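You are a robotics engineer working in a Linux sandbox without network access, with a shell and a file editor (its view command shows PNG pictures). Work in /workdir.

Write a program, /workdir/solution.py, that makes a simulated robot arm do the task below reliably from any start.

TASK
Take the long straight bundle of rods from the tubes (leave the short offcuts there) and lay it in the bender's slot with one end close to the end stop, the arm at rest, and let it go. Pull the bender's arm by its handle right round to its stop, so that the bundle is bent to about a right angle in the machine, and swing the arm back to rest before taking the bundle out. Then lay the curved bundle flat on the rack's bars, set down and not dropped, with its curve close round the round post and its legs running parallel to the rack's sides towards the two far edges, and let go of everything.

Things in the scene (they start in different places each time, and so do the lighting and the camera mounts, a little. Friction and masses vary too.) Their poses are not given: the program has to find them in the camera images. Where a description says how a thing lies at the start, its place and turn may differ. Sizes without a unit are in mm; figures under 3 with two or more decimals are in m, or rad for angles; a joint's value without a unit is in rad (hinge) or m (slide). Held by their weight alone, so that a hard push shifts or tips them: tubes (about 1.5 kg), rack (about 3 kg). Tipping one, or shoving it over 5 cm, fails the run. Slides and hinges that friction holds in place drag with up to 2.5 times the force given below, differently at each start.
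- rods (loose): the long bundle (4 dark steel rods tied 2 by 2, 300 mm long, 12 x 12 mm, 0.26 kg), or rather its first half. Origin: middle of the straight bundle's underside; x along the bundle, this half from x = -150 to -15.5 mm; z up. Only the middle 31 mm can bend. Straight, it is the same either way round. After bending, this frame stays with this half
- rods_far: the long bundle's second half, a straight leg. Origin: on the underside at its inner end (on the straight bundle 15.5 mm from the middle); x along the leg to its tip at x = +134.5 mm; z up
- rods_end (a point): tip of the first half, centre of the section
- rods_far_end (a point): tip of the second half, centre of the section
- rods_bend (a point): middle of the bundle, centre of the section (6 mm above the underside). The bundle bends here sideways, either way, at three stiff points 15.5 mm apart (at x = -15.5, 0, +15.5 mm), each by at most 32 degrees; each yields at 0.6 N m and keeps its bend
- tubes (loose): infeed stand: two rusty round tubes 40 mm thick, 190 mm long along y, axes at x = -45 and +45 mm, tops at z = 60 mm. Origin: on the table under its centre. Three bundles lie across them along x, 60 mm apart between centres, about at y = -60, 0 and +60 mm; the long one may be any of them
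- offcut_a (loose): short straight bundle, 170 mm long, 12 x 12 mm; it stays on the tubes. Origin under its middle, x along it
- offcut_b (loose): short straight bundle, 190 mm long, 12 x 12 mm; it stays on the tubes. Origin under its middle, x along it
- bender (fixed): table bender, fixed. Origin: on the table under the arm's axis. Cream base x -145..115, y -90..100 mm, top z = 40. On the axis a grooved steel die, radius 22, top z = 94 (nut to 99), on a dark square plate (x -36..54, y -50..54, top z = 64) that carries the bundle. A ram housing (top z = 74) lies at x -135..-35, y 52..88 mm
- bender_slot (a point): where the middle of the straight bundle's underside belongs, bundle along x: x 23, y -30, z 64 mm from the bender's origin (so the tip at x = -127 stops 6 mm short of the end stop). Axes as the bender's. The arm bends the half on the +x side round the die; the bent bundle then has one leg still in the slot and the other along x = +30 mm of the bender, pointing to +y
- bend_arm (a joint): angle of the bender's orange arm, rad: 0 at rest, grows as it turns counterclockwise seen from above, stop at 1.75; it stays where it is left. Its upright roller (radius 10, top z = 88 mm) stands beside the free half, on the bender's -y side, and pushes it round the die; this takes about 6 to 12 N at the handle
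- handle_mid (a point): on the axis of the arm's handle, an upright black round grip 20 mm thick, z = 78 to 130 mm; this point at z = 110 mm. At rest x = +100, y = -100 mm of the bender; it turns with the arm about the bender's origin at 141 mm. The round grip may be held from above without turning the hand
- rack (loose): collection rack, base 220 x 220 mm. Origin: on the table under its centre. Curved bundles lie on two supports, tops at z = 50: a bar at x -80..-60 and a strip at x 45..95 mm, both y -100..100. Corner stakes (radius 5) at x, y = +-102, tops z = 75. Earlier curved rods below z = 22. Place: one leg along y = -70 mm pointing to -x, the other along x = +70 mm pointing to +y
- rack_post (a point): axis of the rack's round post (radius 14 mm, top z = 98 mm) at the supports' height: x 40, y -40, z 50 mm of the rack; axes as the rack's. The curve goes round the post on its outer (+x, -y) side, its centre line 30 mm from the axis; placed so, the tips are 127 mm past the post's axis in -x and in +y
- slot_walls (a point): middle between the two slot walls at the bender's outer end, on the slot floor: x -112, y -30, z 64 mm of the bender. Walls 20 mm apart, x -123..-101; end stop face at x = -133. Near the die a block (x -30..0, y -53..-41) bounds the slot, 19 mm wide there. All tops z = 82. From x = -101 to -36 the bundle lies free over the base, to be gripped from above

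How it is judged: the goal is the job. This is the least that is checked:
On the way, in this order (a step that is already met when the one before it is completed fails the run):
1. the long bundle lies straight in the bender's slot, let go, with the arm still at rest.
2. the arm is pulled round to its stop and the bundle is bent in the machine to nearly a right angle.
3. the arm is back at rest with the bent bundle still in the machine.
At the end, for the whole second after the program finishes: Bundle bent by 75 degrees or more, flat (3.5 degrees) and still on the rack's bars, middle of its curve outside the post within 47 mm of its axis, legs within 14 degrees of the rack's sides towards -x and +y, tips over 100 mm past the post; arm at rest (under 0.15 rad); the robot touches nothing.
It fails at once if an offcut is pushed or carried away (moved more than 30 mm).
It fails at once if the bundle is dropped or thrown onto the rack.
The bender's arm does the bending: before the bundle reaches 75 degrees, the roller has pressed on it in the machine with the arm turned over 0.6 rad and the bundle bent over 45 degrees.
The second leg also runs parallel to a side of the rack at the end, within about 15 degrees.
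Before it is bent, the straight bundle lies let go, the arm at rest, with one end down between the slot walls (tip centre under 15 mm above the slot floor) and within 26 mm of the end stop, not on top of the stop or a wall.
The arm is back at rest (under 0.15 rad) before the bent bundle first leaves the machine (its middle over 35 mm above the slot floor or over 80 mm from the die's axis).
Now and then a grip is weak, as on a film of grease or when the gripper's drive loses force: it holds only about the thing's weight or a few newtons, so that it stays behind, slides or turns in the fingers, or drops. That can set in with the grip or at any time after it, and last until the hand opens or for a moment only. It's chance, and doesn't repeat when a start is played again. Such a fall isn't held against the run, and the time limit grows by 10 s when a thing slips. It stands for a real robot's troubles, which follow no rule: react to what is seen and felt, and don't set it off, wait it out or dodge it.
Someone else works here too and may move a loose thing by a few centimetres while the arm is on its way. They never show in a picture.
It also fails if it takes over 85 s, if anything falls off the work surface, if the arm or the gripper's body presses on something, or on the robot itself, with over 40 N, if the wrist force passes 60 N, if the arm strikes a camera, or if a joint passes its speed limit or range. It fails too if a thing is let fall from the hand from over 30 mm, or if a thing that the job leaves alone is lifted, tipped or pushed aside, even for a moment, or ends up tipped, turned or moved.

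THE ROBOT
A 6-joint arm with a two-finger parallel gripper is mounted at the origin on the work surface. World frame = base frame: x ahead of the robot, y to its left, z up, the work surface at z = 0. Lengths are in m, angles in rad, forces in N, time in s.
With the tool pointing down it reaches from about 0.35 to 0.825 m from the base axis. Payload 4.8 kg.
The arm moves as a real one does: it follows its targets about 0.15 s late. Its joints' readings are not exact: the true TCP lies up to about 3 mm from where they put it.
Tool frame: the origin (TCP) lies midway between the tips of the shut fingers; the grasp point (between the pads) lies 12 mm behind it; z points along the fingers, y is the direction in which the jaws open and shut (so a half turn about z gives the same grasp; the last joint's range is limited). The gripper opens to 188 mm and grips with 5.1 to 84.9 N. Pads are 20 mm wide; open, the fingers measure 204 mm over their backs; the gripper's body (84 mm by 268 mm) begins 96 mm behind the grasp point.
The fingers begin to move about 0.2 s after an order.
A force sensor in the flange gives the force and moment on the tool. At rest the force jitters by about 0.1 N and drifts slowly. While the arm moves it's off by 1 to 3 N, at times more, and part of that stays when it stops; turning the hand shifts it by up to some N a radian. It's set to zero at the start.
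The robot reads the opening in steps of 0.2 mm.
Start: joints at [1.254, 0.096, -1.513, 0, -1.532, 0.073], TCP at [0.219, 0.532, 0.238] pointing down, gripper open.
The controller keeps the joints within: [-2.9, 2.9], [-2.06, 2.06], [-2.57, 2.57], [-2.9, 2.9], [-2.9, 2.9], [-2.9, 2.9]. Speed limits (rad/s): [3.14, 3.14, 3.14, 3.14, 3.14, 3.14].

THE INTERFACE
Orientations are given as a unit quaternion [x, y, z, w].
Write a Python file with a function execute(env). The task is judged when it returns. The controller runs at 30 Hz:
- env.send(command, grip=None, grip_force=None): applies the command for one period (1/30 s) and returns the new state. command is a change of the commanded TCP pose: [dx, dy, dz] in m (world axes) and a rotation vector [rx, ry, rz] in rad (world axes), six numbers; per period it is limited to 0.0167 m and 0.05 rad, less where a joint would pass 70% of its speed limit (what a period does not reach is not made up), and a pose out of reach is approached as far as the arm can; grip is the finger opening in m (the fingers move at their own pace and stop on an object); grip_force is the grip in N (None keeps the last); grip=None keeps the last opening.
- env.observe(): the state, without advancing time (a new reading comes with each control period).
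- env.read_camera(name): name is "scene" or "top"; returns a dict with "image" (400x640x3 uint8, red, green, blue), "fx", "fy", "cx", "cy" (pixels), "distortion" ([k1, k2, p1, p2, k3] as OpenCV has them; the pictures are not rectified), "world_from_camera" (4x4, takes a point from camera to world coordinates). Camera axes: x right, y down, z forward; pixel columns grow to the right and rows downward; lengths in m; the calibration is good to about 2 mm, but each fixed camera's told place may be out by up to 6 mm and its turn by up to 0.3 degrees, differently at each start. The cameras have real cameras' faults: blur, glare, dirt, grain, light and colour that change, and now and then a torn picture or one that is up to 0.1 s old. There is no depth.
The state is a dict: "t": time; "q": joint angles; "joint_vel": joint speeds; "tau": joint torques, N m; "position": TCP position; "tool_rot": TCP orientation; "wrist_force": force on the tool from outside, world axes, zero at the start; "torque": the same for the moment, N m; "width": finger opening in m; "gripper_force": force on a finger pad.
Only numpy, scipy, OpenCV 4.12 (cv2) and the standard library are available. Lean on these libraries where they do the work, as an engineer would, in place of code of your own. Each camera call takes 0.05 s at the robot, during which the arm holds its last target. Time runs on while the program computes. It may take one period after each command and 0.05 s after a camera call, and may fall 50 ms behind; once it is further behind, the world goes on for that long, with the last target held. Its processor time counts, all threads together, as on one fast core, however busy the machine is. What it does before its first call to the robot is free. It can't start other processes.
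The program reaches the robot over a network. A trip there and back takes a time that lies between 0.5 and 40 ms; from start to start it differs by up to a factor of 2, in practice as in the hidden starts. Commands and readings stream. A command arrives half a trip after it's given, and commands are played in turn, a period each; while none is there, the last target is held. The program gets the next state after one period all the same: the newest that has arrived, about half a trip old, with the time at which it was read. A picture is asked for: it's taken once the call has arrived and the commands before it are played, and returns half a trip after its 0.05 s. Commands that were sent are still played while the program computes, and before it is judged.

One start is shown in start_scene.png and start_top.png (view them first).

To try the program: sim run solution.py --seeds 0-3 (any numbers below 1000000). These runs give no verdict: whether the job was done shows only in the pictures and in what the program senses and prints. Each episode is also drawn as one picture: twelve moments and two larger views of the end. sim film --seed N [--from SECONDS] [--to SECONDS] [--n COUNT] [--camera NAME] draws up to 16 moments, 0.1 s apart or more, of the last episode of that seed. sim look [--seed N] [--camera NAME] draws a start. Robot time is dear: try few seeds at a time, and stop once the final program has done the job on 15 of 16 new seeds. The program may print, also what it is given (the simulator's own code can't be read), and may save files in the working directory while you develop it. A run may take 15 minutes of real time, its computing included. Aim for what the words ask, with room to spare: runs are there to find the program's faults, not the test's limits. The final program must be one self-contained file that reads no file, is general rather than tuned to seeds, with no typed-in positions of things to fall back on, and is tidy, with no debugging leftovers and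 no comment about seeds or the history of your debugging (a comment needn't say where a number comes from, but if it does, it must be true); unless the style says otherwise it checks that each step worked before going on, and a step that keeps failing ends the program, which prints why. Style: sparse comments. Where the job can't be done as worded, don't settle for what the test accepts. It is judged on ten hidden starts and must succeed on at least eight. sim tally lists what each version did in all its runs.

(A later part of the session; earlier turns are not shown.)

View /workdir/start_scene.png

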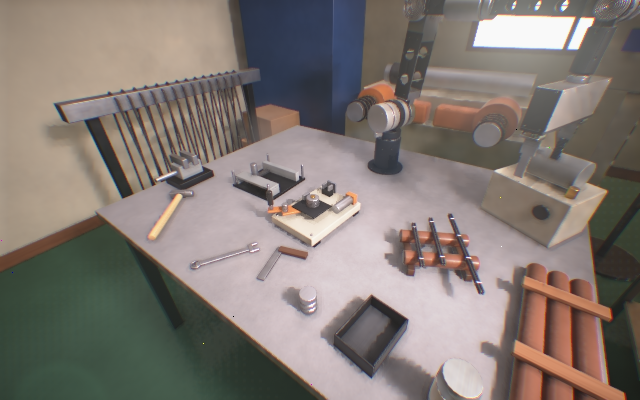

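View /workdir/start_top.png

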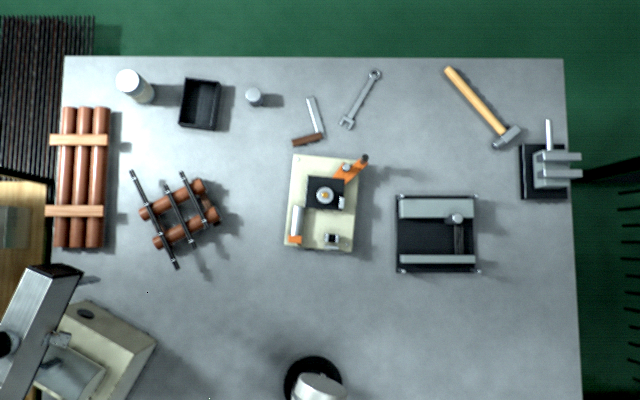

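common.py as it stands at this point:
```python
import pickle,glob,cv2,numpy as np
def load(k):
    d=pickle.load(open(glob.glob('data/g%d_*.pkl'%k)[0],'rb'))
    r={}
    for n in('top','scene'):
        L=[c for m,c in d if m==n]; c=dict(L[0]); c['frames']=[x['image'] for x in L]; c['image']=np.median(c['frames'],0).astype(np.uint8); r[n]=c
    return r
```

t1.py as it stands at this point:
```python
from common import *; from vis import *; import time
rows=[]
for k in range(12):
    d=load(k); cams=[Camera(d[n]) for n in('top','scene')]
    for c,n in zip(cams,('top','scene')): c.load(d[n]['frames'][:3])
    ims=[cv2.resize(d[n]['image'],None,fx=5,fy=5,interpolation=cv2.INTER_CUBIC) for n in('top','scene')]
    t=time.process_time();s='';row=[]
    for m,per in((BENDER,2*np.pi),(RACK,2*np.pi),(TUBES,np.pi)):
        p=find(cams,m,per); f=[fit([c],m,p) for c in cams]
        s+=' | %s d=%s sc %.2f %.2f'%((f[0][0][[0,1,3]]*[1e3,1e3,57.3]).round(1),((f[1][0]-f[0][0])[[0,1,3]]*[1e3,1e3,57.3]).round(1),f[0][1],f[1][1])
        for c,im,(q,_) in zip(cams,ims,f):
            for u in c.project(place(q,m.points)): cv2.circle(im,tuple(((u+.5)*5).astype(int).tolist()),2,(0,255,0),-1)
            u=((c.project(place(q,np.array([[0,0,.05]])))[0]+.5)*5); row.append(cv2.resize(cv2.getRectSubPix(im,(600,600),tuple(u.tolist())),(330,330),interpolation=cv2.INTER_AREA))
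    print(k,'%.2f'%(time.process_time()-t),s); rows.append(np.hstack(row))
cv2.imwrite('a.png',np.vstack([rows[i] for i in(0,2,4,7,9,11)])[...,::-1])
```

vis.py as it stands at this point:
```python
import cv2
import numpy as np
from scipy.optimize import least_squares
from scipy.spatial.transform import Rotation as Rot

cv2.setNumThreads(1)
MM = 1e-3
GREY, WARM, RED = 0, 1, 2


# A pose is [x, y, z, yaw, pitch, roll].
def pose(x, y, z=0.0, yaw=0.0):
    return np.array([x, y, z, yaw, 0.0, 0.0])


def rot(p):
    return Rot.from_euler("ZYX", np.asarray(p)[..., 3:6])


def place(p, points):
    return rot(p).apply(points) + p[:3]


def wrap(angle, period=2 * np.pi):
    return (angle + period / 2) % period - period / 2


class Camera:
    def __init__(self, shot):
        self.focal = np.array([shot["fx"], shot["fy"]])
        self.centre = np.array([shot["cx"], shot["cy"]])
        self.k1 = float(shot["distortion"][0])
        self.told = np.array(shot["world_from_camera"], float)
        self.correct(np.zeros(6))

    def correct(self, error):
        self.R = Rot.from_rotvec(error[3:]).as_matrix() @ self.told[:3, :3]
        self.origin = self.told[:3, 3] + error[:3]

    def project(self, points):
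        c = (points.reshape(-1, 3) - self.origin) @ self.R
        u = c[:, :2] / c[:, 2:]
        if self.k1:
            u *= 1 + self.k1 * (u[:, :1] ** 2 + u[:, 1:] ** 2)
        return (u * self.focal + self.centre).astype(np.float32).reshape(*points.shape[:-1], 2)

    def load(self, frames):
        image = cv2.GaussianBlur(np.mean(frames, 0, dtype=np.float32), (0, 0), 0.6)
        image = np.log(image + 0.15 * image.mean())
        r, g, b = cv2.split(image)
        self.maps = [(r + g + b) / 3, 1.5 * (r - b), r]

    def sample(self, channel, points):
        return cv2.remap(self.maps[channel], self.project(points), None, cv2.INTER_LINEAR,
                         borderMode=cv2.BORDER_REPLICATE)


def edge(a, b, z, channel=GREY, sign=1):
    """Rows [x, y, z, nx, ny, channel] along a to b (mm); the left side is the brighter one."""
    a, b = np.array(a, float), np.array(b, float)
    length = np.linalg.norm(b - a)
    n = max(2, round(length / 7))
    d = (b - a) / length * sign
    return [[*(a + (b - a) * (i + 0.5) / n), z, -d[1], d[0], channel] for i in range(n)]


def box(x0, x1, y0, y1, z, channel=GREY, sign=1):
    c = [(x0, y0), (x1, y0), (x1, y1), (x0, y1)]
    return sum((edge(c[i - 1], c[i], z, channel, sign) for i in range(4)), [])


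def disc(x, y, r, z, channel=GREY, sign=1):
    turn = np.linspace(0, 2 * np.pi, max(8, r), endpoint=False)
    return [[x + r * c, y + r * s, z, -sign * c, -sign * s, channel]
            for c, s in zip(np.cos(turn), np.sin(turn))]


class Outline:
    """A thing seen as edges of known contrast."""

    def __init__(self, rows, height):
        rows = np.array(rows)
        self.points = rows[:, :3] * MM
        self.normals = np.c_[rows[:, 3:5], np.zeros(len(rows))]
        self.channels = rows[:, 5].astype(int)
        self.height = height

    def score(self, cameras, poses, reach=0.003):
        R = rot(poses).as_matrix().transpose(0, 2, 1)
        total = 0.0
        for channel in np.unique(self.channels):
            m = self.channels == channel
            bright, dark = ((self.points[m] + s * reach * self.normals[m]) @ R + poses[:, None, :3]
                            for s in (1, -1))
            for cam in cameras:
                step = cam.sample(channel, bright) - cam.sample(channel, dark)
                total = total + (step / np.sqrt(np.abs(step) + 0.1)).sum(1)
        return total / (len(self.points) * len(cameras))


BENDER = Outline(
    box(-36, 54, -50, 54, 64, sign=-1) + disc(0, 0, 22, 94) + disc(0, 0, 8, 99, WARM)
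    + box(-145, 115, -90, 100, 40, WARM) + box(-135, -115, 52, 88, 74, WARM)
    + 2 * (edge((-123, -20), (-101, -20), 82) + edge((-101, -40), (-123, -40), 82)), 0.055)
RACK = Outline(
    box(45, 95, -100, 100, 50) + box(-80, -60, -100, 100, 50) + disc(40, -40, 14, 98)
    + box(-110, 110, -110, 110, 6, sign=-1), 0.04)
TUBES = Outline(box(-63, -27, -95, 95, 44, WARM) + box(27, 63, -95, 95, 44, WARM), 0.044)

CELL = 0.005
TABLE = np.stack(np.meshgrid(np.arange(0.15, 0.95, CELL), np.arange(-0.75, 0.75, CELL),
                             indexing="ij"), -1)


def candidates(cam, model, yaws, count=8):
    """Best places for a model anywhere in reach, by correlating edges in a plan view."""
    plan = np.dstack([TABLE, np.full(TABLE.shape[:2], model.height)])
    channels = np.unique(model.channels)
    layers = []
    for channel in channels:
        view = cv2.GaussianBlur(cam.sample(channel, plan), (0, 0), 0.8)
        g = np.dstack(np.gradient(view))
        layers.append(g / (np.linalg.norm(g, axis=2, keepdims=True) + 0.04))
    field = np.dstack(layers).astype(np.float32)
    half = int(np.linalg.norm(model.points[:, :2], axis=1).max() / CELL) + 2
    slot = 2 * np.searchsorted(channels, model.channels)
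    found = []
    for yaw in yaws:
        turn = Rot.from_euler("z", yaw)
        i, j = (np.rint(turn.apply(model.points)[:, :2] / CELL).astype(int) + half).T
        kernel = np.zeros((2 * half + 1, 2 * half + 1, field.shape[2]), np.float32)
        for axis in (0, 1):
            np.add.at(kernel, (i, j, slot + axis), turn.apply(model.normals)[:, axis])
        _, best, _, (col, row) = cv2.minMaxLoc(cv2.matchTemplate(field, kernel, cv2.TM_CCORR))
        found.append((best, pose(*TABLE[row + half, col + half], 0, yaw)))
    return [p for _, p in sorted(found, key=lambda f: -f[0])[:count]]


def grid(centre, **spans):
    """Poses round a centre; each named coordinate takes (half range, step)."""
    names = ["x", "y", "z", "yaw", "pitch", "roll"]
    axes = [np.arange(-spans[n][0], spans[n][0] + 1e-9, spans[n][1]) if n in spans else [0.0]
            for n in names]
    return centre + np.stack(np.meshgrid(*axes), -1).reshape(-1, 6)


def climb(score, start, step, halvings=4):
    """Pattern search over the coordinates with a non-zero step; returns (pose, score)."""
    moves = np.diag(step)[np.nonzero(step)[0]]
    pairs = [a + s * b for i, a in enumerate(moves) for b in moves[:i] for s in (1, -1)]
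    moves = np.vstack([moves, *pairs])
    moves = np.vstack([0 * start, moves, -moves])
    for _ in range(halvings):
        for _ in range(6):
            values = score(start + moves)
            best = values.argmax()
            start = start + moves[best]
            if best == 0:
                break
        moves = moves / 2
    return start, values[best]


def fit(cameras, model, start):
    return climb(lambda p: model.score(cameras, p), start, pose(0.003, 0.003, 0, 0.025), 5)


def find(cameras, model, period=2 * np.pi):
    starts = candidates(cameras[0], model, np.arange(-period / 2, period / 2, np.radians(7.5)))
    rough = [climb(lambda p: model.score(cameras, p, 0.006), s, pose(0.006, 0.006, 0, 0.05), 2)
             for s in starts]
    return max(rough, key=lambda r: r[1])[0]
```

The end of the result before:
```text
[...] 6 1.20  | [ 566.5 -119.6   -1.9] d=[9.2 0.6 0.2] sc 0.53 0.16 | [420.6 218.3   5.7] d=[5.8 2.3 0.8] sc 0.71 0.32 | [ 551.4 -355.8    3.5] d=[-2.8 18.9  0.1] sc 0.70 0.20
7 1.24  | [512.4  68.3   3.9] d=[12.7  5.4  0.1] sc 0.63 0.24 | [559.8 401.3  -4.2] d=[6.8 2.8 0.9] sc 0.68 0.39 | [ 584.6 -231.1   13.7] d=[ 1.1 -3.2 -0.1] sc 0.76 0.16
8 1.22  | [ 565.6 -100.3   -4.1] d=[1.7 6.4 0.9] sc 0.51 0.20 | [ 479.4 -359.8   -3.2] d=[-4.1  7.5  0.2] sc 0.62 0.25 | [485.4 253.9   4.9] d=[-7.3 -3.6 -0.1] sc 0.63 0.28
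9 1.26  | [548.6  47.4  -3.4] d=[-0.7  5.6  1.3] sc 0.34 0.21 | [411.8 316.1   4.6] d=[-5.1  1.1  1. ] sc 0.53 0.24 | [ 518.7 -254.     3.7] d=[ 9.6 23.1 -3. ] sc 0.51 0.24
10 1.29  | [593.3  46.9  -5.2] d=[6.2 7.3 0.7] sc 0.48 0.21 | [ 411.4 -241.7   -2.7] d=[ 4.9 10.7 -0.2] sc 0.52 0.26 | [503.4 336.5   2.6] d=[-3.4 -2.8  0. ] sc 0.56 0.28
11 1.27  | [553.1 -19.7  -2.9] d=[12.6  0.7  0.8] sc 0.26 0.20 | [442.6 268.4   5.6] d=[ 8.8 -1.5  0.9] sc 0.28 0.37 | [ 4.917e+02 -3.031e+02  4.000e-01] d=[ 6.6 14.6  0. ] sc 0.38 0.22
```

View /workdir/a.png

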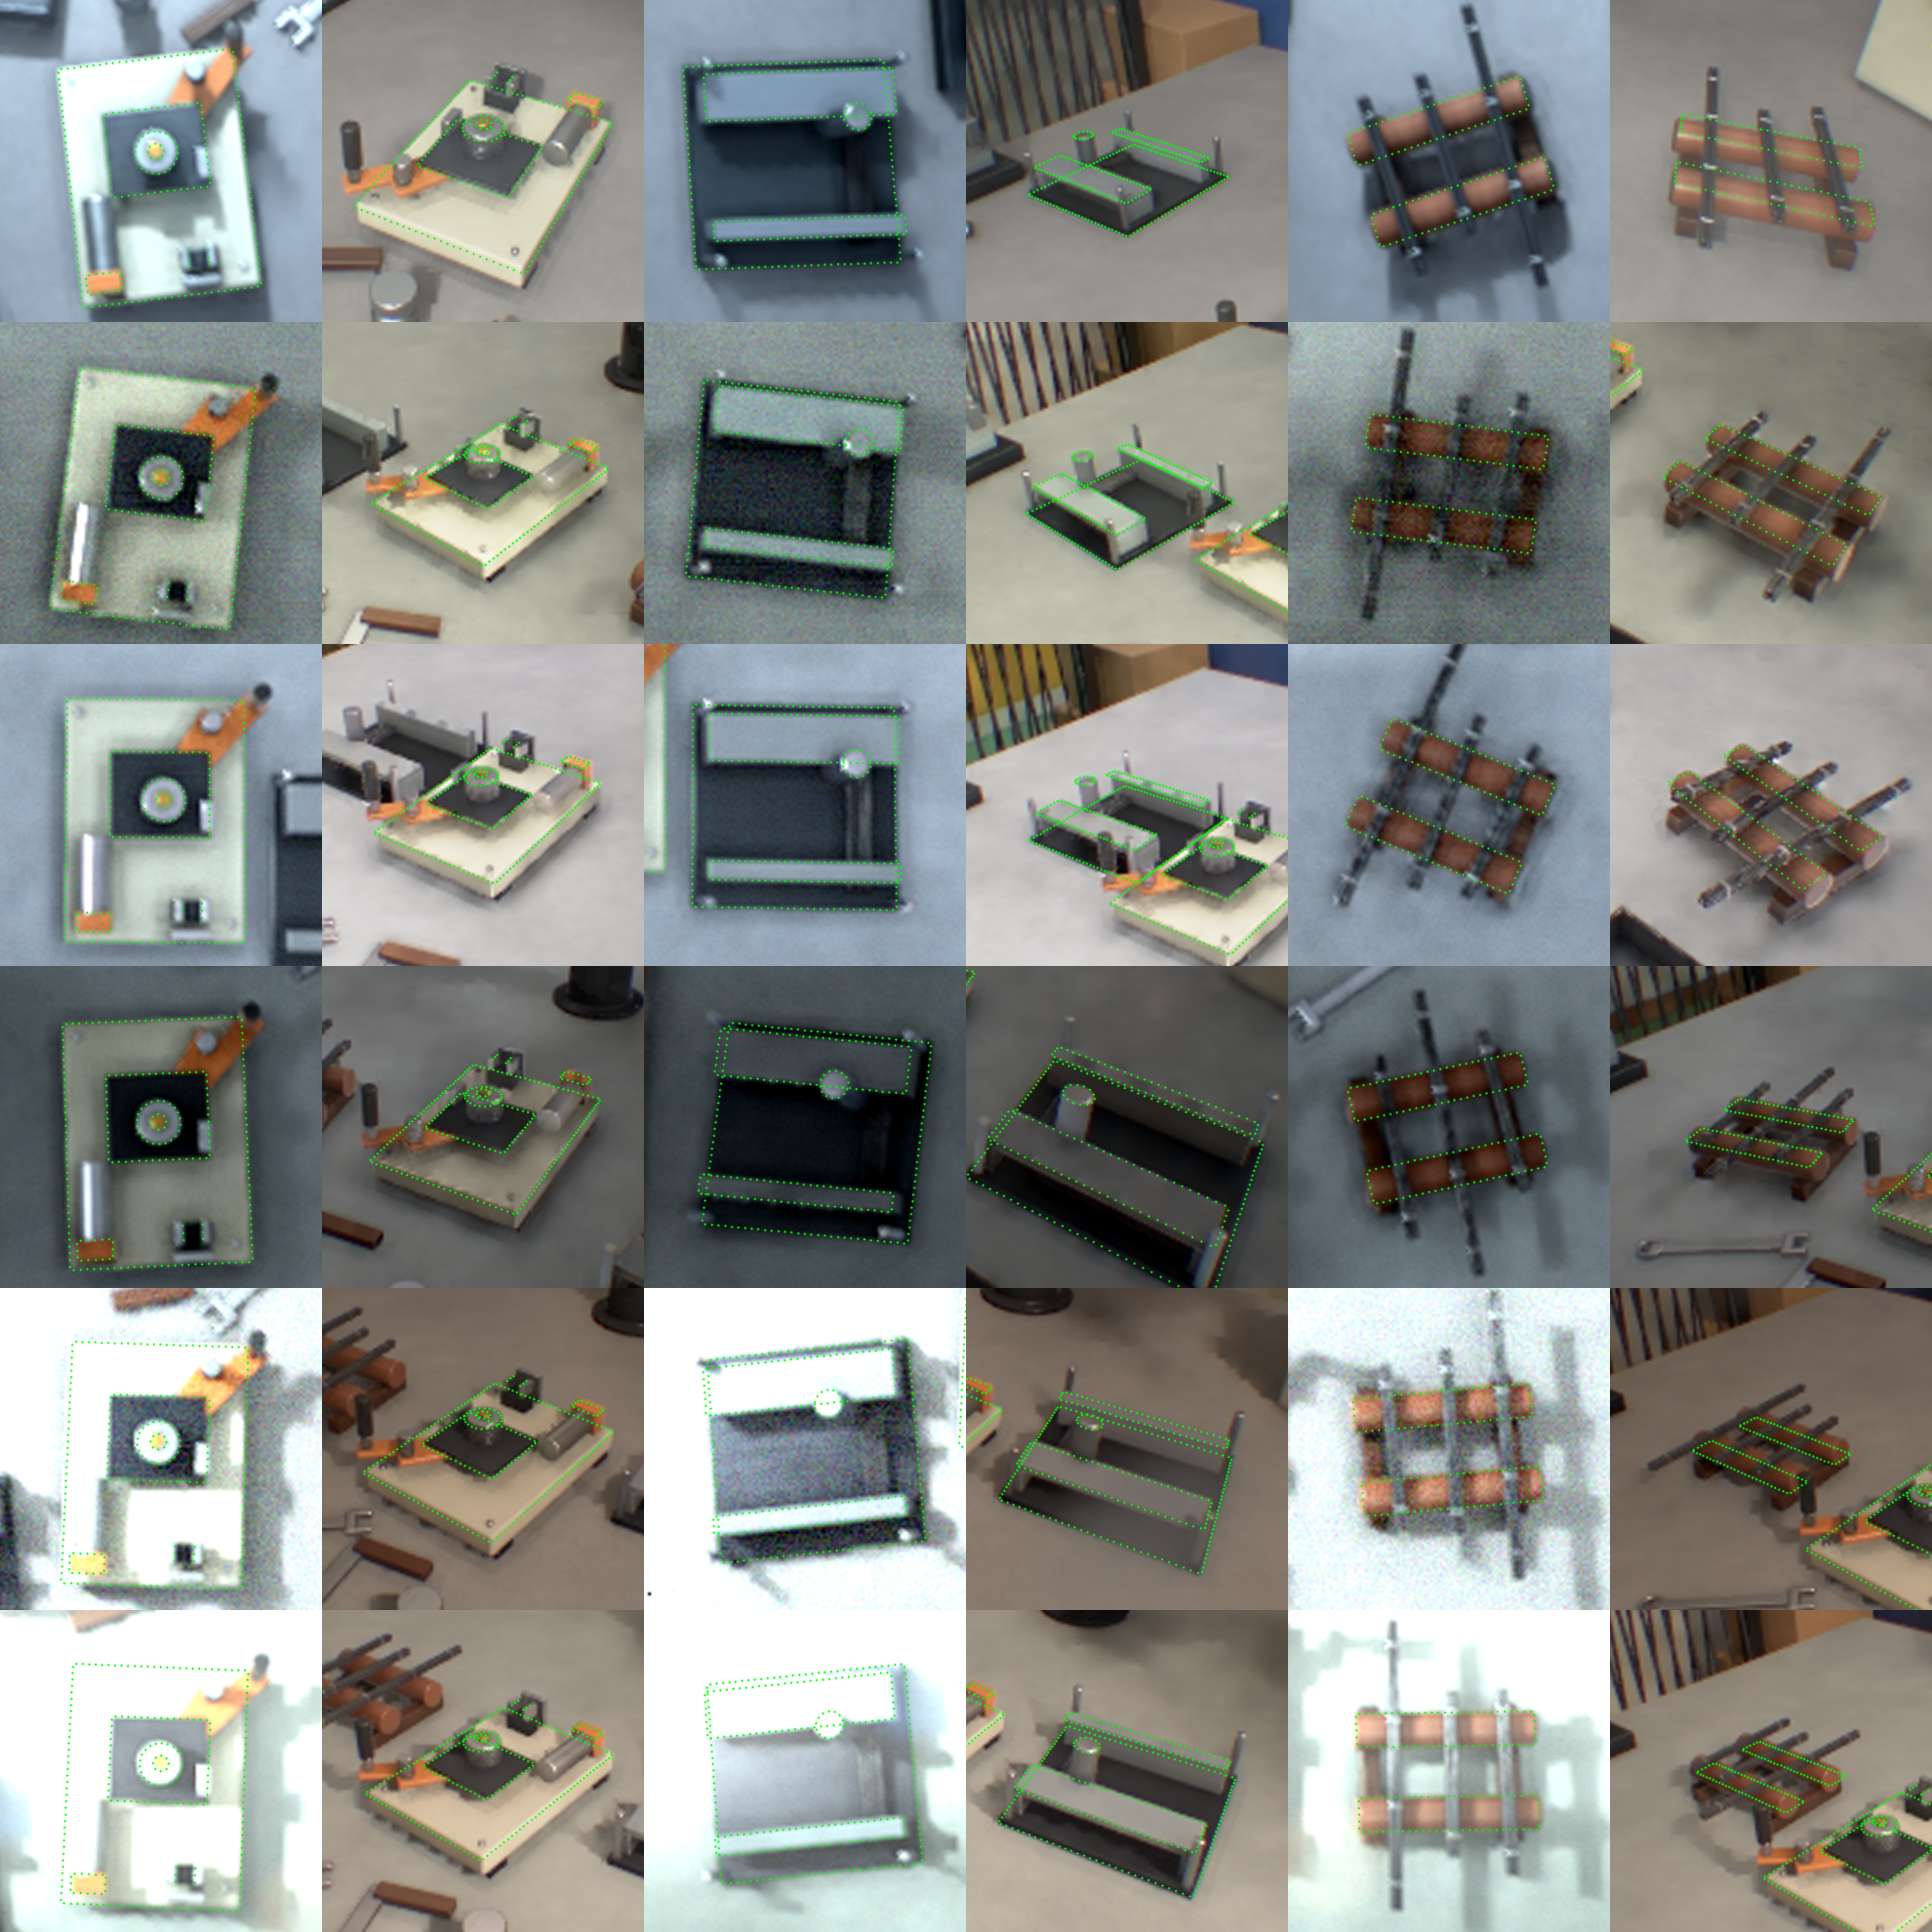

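```bash
cd /workdir; cat > t2.py <<'E'
from common import *; from vis import *
acc={}
g=np.stack(np.meshgrid(np.arange(-160,160,.5),np.arange(140,-140,-.5)),-1)*1e-3
for k in range(12):
    if k in(9,11):continue
    d=load(k); cams=[Camera(d[n]) for n in('top','scene')]
    for c,n in zip(cams,('top','scene')): c.load(d[n]['frames'])
    for nm,m,zs in(('b',BENDER,(.04,.064,.085,.13)),('r',RACK,(.006,.05))):
        p=fit(cams[:1],m,find(cams,m))[0]
        for z in zs:
            P=place(p,np.dstack([g,np.full(g.shape[:2],z)]).reshape(-1,3)).reshape(*g.shape[:2],3)
            im=cv2.remap(np.mean(d['top']['frames'],0).astype(np.float32),cams[0].project(P),None,cv2.INTER_CUBIC)
            acc.setdefault((nm,z),[]).append(im/im.mean()*120)
L=[]
for key,v in acc.items():
    im=np.clip(np.mean(v,0),0,255).astype(np.uint8)
    for x in range(-160,160,20): 
        for y in range(-140,140,20): cv2.circle(im,((x+160)*2,(140-y)*2),1 if (x%100 or y%100) else 3,(0,255,0),-1)
    cv2.putText(im,str(key),(5,20),0,.6,(255,0,0));L.append(im)
cv2.imwrite('a.png',np.vstack([np.hstack(L[:3]),np.hstack(L[3:])])[...,::-1])
d=load(2);d2=load(10)
cv2.imwrite('b.png',np.hstack([cv2.resize(x['scene']['image'][50:210,460:620],None,fx=5,fy=5,interpolation=cv2.INTER_CUBIC) for x in(d,load(5))])[...,::-1])
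E
python3 t2.py
```

View /workdir/a.png

View /workdir/b.png

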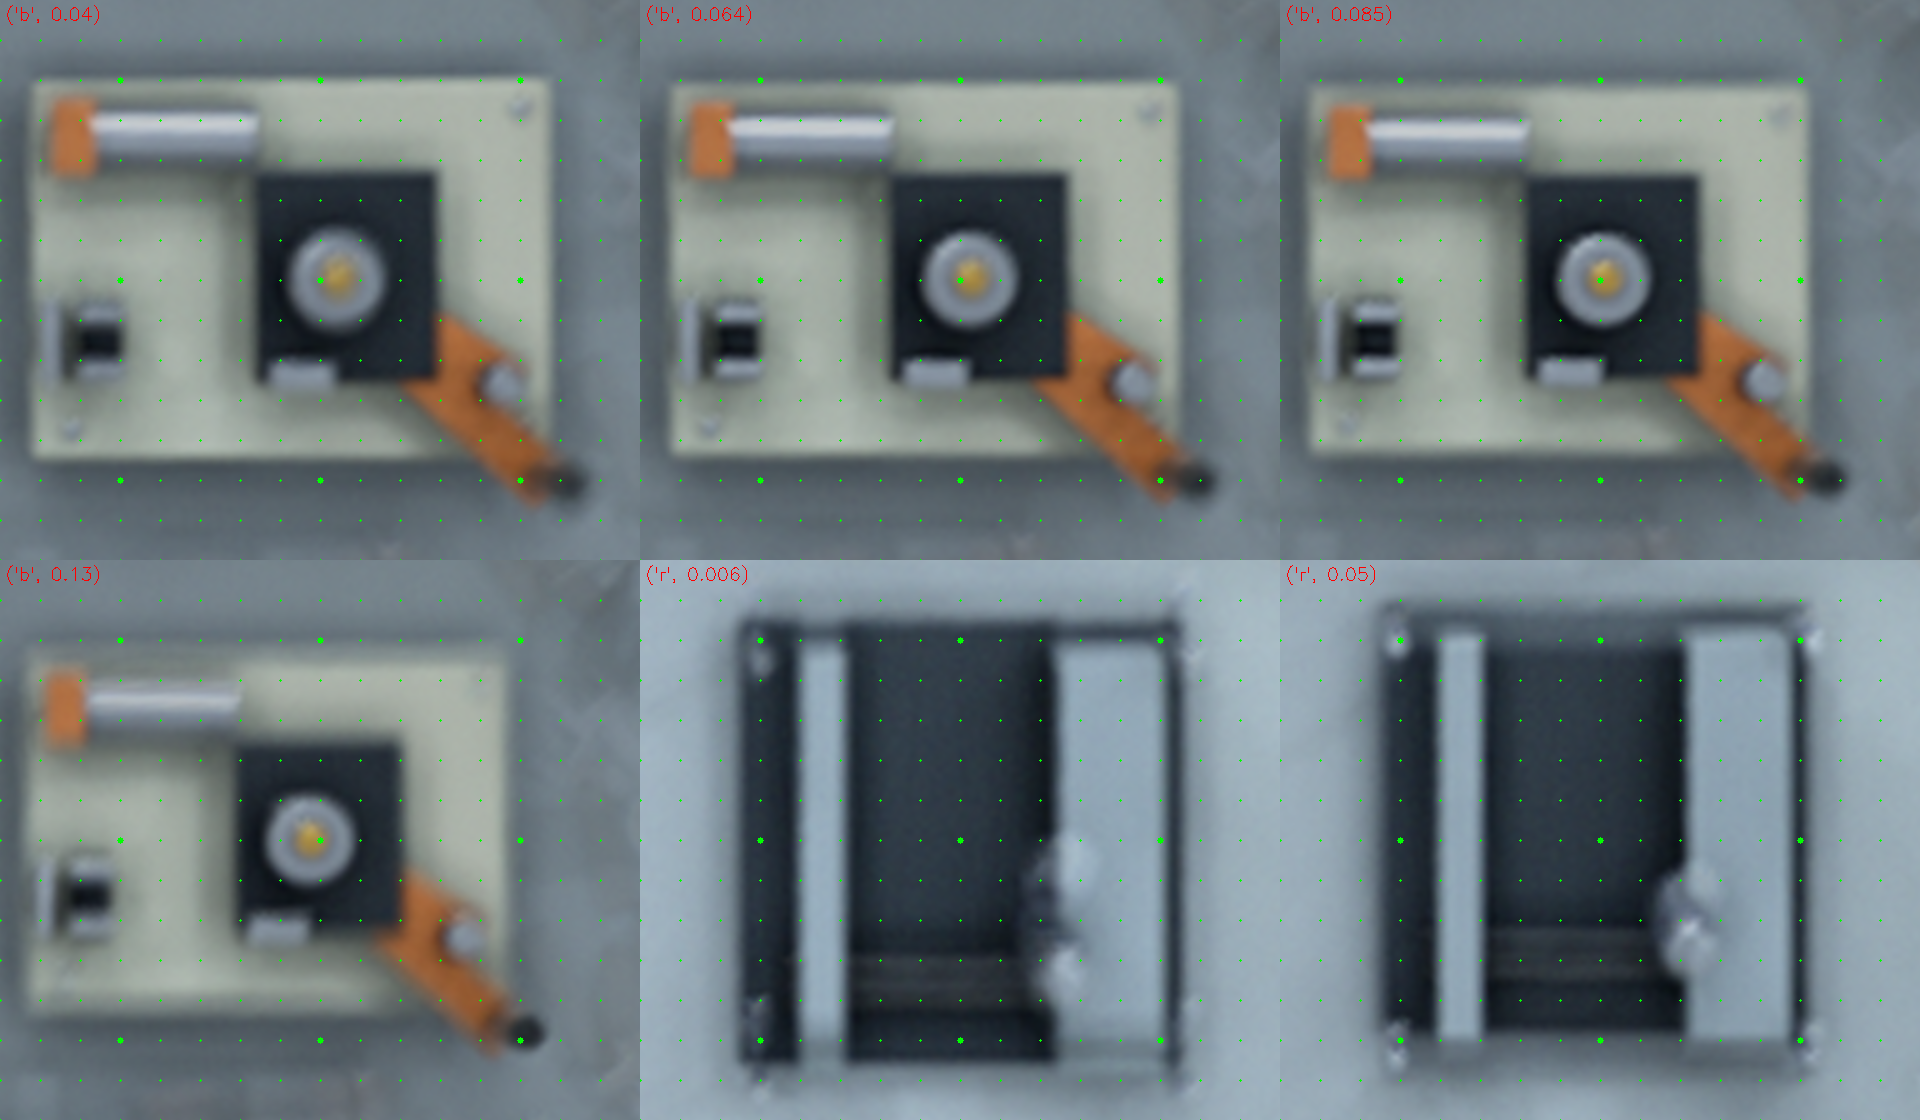

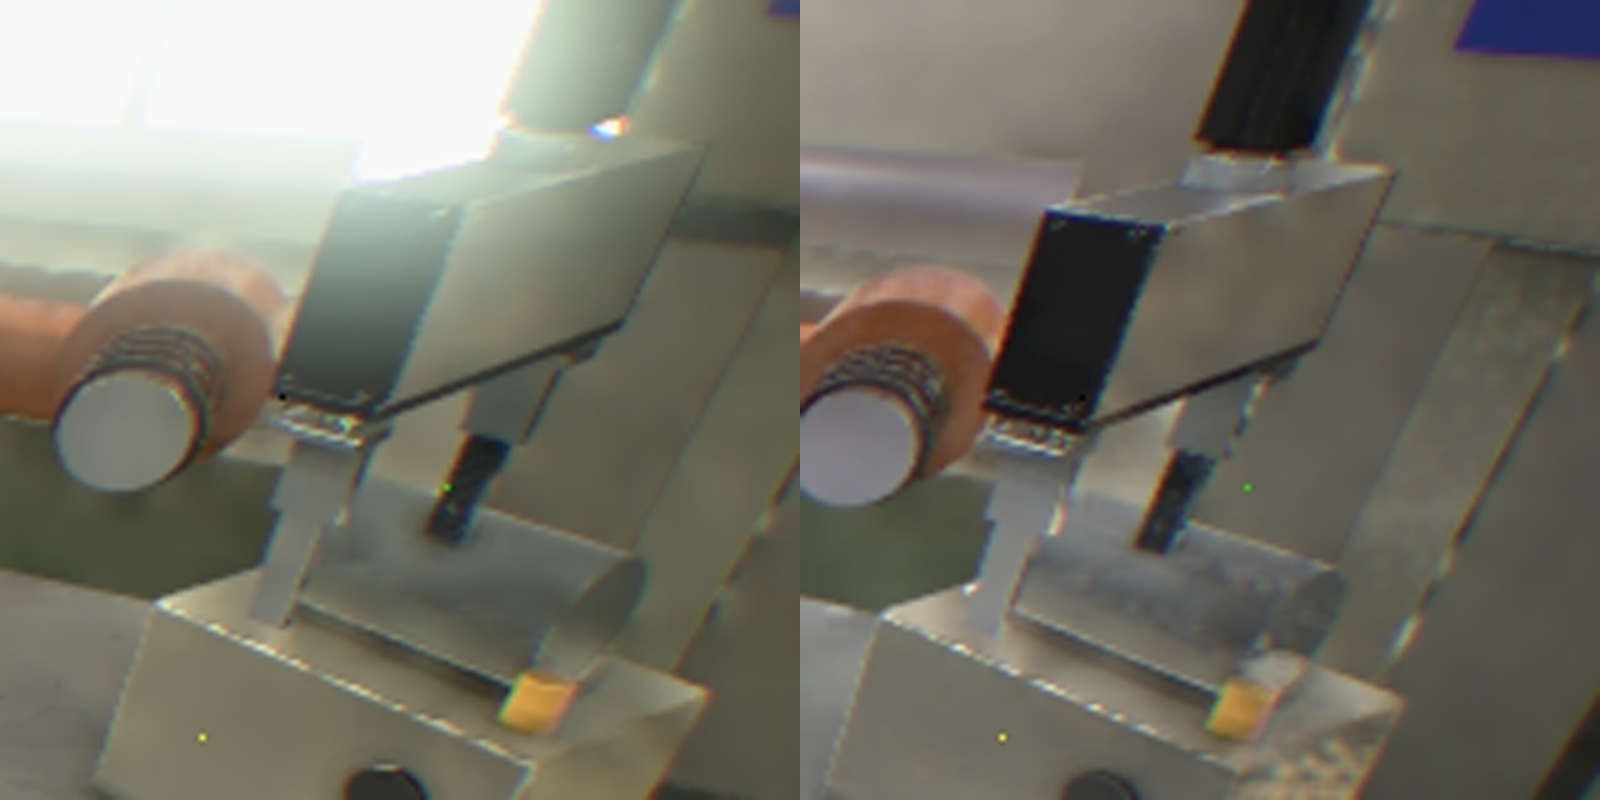

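```bash
cd /workdir; python3 - <<'E'
s=open('vis.py').read()
a=s.index('def edge(');b=s.index('CELL =')
s=s[:a]+'''def contrast(bright, dark):
    step = bright - dark
    return step / np.sqrt(np.abs(step) + 0.1)


def edge(a, b, z, foot=None, channel=GREY, sign=1):
    """Rows [x, y, z, foot, nx, ny, channel, sign] along a to b (mm), the body to their left.

    sign is 1 for a body brighter than its ground; a side that faces the camera ends at foot.
    """
    a, b = np.array(a, float), np.array(b, float)
    length = np.linalg.norm(b - a)
    n = max(2, round(length / 7))
    dx, dy = (b - a) / length
    return [[*(a + (b - a) * (i + 0.5) / n), z, foot or z, dy, -dx, channel, sign]
            for i in range(n)]


def box(x0, x1, y0, y1, z, **look):
    c = [(x0, y0), (x1, y0), (x1, y1), (x0, y1)]
    return sum((edge(c[i - 1], c[i], z, **look) for i in range(4)), [])


def disc(x, y, r, z, foot=None, channel=GREY, sign=1):
    turn = np.linspace(0, 2 * np.pi, max(8, r), endpoint=False)
    return [[x + r * c, y + r * s, z, foot or z, c, s, channel, sign]
            for c, s in zip(np.cos(turn), np.sin(turn))]


class Outline:
    """A thing seen as edges of known contrast."""

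    def __init__(self, rows):
        rows = np.array(rows)
        self.points, self.feet = rows[:, :3] * MM, rows[:, [0, 1, 3]] * MM
        self.normals = np.c_[rows[:, 4:6], np.zeros(len(rows))]
        self.channels, self.signs = rows[:, 6].astype(int), rows[:, 7]

    def score(self, cameras, poses, reach=0.003):
        R = rot(poses).as_matrix().transpose(0, 2, 1)
        total = 0.0
        for cam in cameras:
            eye = R[0] @ (cam.origin - poses[0, :3])
            facing = ((eye - self.points) * self.normals).sum(1, keepdims=True) > 0
            points = np.where(facing, self.feet, self.points)
            for channel in np.unique(self.channels):
                m = self.channels == channel
                inner, outer = (
                    cam.sample(channel, (points[m] + side * self.normals[m]) @ R + poses[:, None, :3])
                    for side in (-reach, reach))
                total = total + contrast(inner, outer) @ self.signs[m]
        return total / (len(self.points) * len(cameras))


BENDER = Outline(
    2 * box(-36, 54, -50, 54, 64, foot=62, sign=-1) + disc(0, 0, 22, 94, foot=64)
    + box(-145, 115, -90, 100, 40, foot=8) + box(-135, -115, 52, 88, 74, foot=40, channel=WARM)
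    + 2 * box(-123, -101, -40, -20, 73, sign=-1))
RACK = Outline(
    box(45, 95, -100, 100, 50, foot=46) + box(-80, -60, -100, 100, 50, foot=6)
    + disc(40, -40, 14, 98, foot=50) + box(-110, 110, -110, 110, 6, foot=1, sign=-1))
TUBES = Outline(box(-63, -27, -95, 95, 44, channel=WARM) + box(27, 63, -95, 95, 44, channel=WARM))


class Bundle:
    """The long bundle as a dark line. Its frame lies on the first leg's centre line, where the
    middle of the straight bundle is; it bends towards +y."""

    def __init__(self, bend=0.0):
        self.bend = bend
        turns = np.arange(4) * bend / 3
        directions = np.c_[np.cos(turns), np.sin(turns), np.zeros(4)]
        stations = np.array([-0.15, -0.0155, 0, 0.0155, 0.15])
        self.nodes = np.cumsum(np.vstack([[-0.15, 0, 0], directions * np.diff(stations)[:, None]]), 0)
        along = np.linspace(-0.146, 0.146, 50)
        self.points = np.column_stack([np.interp(along, stations, c) for c in self.nodes.T])
        self.tangents = directions[np.searchsorted(stations, along) - 1]

    def evidence(self, cam, poses, reach=0.003):
        """For each pose, how much each point looks like a dark line, and the tips like its ends."""
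        R = rot(poses).as_matrix().transpose(0, 2, 1)
        points, tangents = self.points @ R + poses[:, None, :3], self.tangents @ R
        across = np.cross(tangents, points - cam.origin)
        across /= np.linalg.norm(across, axis=2, keepdims=True)
        core = cam.sample(RED, points)
        left, right = (contrast(cam.sample(RED, points + s * (0.007 + reach) * across), core)
                       for s in (1, -1))
        beyond = points[:, [0, -1]] + tangents[:, [0, -1]] * [[-1], [1]] * (0.005 + reach)
        tips = contrast(cam.sample(RED, beyond), core[:, [0, -1]])
        return 0.7 * np.minimum(left, right) + 0.15 * (left + right), tips

    def score(self, cameras, poses, reach=0.003):
        parts = [self.evidence(cam, poses, reach) for cam in cameras]
        return np.mean([np.maximum(line, -0.1).mean(1) + 0.08 * tips.sum(1) for line, tips in parts], 0)


'''+s[b:]
s=s.replace('model.height','model.points[:, 2].mean()').replace("turn.apply(model.normals)[:, axis])","-model.signs * turn.apply(model.normals)[:, axis])")
s+='''

def search(cameras, model, poses, step, keep=4):
    """The best fit among the poses, each of the leading ones refined."""
    values = np.concatenate([model.score(cameras, poses[i:i + 500], 0.006)
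                             for i in range(0, len(poses), 500)])
    fits = [climb(lambda p: model.score(cameras, p), poses[i], step)
            for i in np.argsort(-values)[:keep]]
    return max(fits, key=lambda f: f[1])


def align(cam, things):
    """Corrects a camera's mount so that it sees the (model, pose) pairs where they are."""
    anchors, pixels = [], []
    for model, p in things:
        points = model.points[::len(model.points) // 6][:6]
        starts = grid(p, x=(0.018, 0.006), y=(0.018, 0.006))
        seen, _ = search([cam], model, starts, pose(0.003, 0.003), keep=2)
        anchors.append(place(p, points))
        pixels.append(cam.project(place(seen, points)))
    anchors, pixels = np.vstack(anchors), np.vstack(pixels)
    spread = np.repeat([0.005, 0.004], 3)

    def residual(e):
        cam.correct(e * spread)
        return np.r_[(cam.project(anchors) - pixels).ravel(), e]

    residual(least_squares(lambda e: residual(e - 10), np.full(6, 10.0), diff_step=0.01, loss="soft_l1").x - 10)
'''
open('vis.py','w').write(s)
E
cat > t1.py <<'E'
from common import *; from vis import *; import time
np.set_printoptions(suppress=True,linewidth=200)
rows=[]
for k in range(12):
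    d=load(k); cams=[Camera(d[n]) for n in('top','scene')]
    for c,n in zip(cams,('top','scene')): c.load(d[n]['frames'][:3])
    ims=[cv2.resize(d[n]['image'],None,fx=5,fy=5,interpolation=cv2.INTER_CUBIC) for n in('top','scene')]
    t=time.process_time();s='';row=[];th=[]
    for m,per in((BENDER,2*np.pi),(RACK,2*np.pi),(TUBES,np.pi)):
        th.append((m,fit(cams[:1],m,find(cams[:1],m,per))[0]))
    tb=th.pop()[1]; B=Bundle()
    G=grid(pose(0,0,.066),x=(.03,.015),y=(.084,.006),yaw=(.12,.04)); G[:,:3]=place(tb,G[:,:3]); G[:,3]+=tb[3]
    b,sc=search(cams[:1],B,G,pose(.006,.002,0,.02)); th.append((B,b))
    s+=str((np.r_[rot(tb).inv().apply(b[:3]-tb[:3])[:2],b[3]-tb[3]]*[1e3,1e3,57.3]).round(0))
    align(cams[1],th);t=time.process_time()-t
    for m,p in th:
        f=[fit([c],m,p) for c in cams]
        s+=' | d=%s sc %.2f %.2f'%(((f[1][0]-f[0][0])[[0,1,3]]*[1e3,1e3,57.3]).round(1),f[0][1],f[1][1])
        for c,im in zip(cams,ims):
            for u in c.project(place(p,m.points)): cv2.circle(im,tuple(((u+.5)*5).astype(int).tolist()),2,(0,255,0),-1)
            u=((c.project(place(p,m.points.mean(0)[None]))[0]+.5)*5); row.append(cv2.resize(cv2.getRectSubPix(im,(600,600),tuple(u.tolist())),(320,320),interpolation=cv2.INTER_AREA))
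    print(k,'%.2f'%t,s,((cams[1].origin-cams[1].told[:3,3])*1e3).round()); rows.append(np.hstack(row))
cv2.imwrite('a.png',np.vstack([rows[i] for i in(0,2,3,7,9,11)])[...,::-1])
E
OMP_NUM_THREADS=1 python3 t1.py
```

View /workdir/a.png

```text
0 1.22 [ -5. -64.  -2.] | d=[-1.5 -1.3  0.9] sc 0.43 0.25 | d=[1.3 1.9 0.3] sc 0.57 0.25 | d=[-8.6 -2.1 -0.6] sc 0.52 0.47 [-7.  7.  1.]
1 1.24 [-9. -1.  2.] | d=[1.7 0.8 0.3] sc 0.51 0.24 | d=[0.  2.4 0.6] sc 0.52 0.26 | d=[-3.4 -1.3 -1.4] sc 0.42 0.37 [13. 13. -2.]
2 1.11 [-0. 56.  1.] | d=[-1.1 -1.3  1.3] sc 0.64 0.23 | d=[-1.3  3.   0.3] sc 0.58 0.32 | d=[ 1.9 -0.4  0. ] sc 0.57 0.37 [ 3. -0.  3.]
3 1.27 [ -0. -59.  -0.] | d=[-1.5 -0.6  1. ] sc 0.53 0.33 | d=[-1.1  0.   0.8] sc 0.55 0.36 | d=[2.2 1.3 0.2] sc 0.40 0.57 [-2.  1. -4.]
4 1.22 [13. 55. -1.] | d=[-1.3  0.6  0.4] sc 0.54 0.29 | d=[-0.7 -3.   1.1] sc 0.57 0.25 | d=[ 0.6  0.4 -0.5] sc 0.55 0.39 [-3. -5. -0.]
5 1.18 [ 8. -1.  2.] | d=[-2.3 -3.4  0.2] sc 0.55 0.24 | d=[ 0.7 -1.9  0.1] sc 0.61 0.27 | d=[0.4 2.1 0.3] sc 0.67 0.38 [-5. -4. -6.]
6 1.21 [-11.  60.  -2.] | d=[-1.1 -3.2  0.1] sc 0.61 0.24 | d=[-0.9  0.8  0.7] sc 0.70 0.32 | d=[2.3 5.8 1. ] sc 0.81 0.21 [-4.  0. -3.]
7 1.16 [-8.  2. -1.] | d=[-1.7 -1.7  0. ] sc 0.68 0.30 | d=[0.2 0.2 0.6] sc 0.71 0.42 | d=[0.6 3.4 1.2] sc 0.57 0.33 [-3. -2.  0.]
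8 1.24 [-10.  57.   2.] | d=[ 2.2 -2.1  0.8] sc 0.57 0.23 | d=[-1.3  0.7 -0.3] sc 0.62 0.25 | d=[-2.1  0.6 -0.2] sc 0.52 0.38 [-0. -4. -7.]
9 1.25 [ 10. -59.  -1.] | d=[-1.5 -0.6  1.3] sc 0.42 0.24 | d=[-1.1 -0.4  0.7] sc 0.52 0.23 | d=[ 0.2  3.4 -0.8] sc 0.31 0.58 [8. 2. 0.]
10 1.18 [11. 55. -1.] | d=[-2.1 -2.6  0.9] sc 0.52 0.25 | d=[1.5 0.6 0.2] sc 0.52 0.27 | d=[0.6 0.9 0. ] sc 0.51 0.42 [-3. -5. -3.]
11 1.23 [ 6. 59. -1.] | d=[-1.5 -0.8  0.9] sc 0.29 0.24 | d=[-0.2  0.4  0.5] sc 0.27 0.36 | d=[2.6 2.8 0.4] sc 0.33 0.35 [-3.  2. -1.]
```

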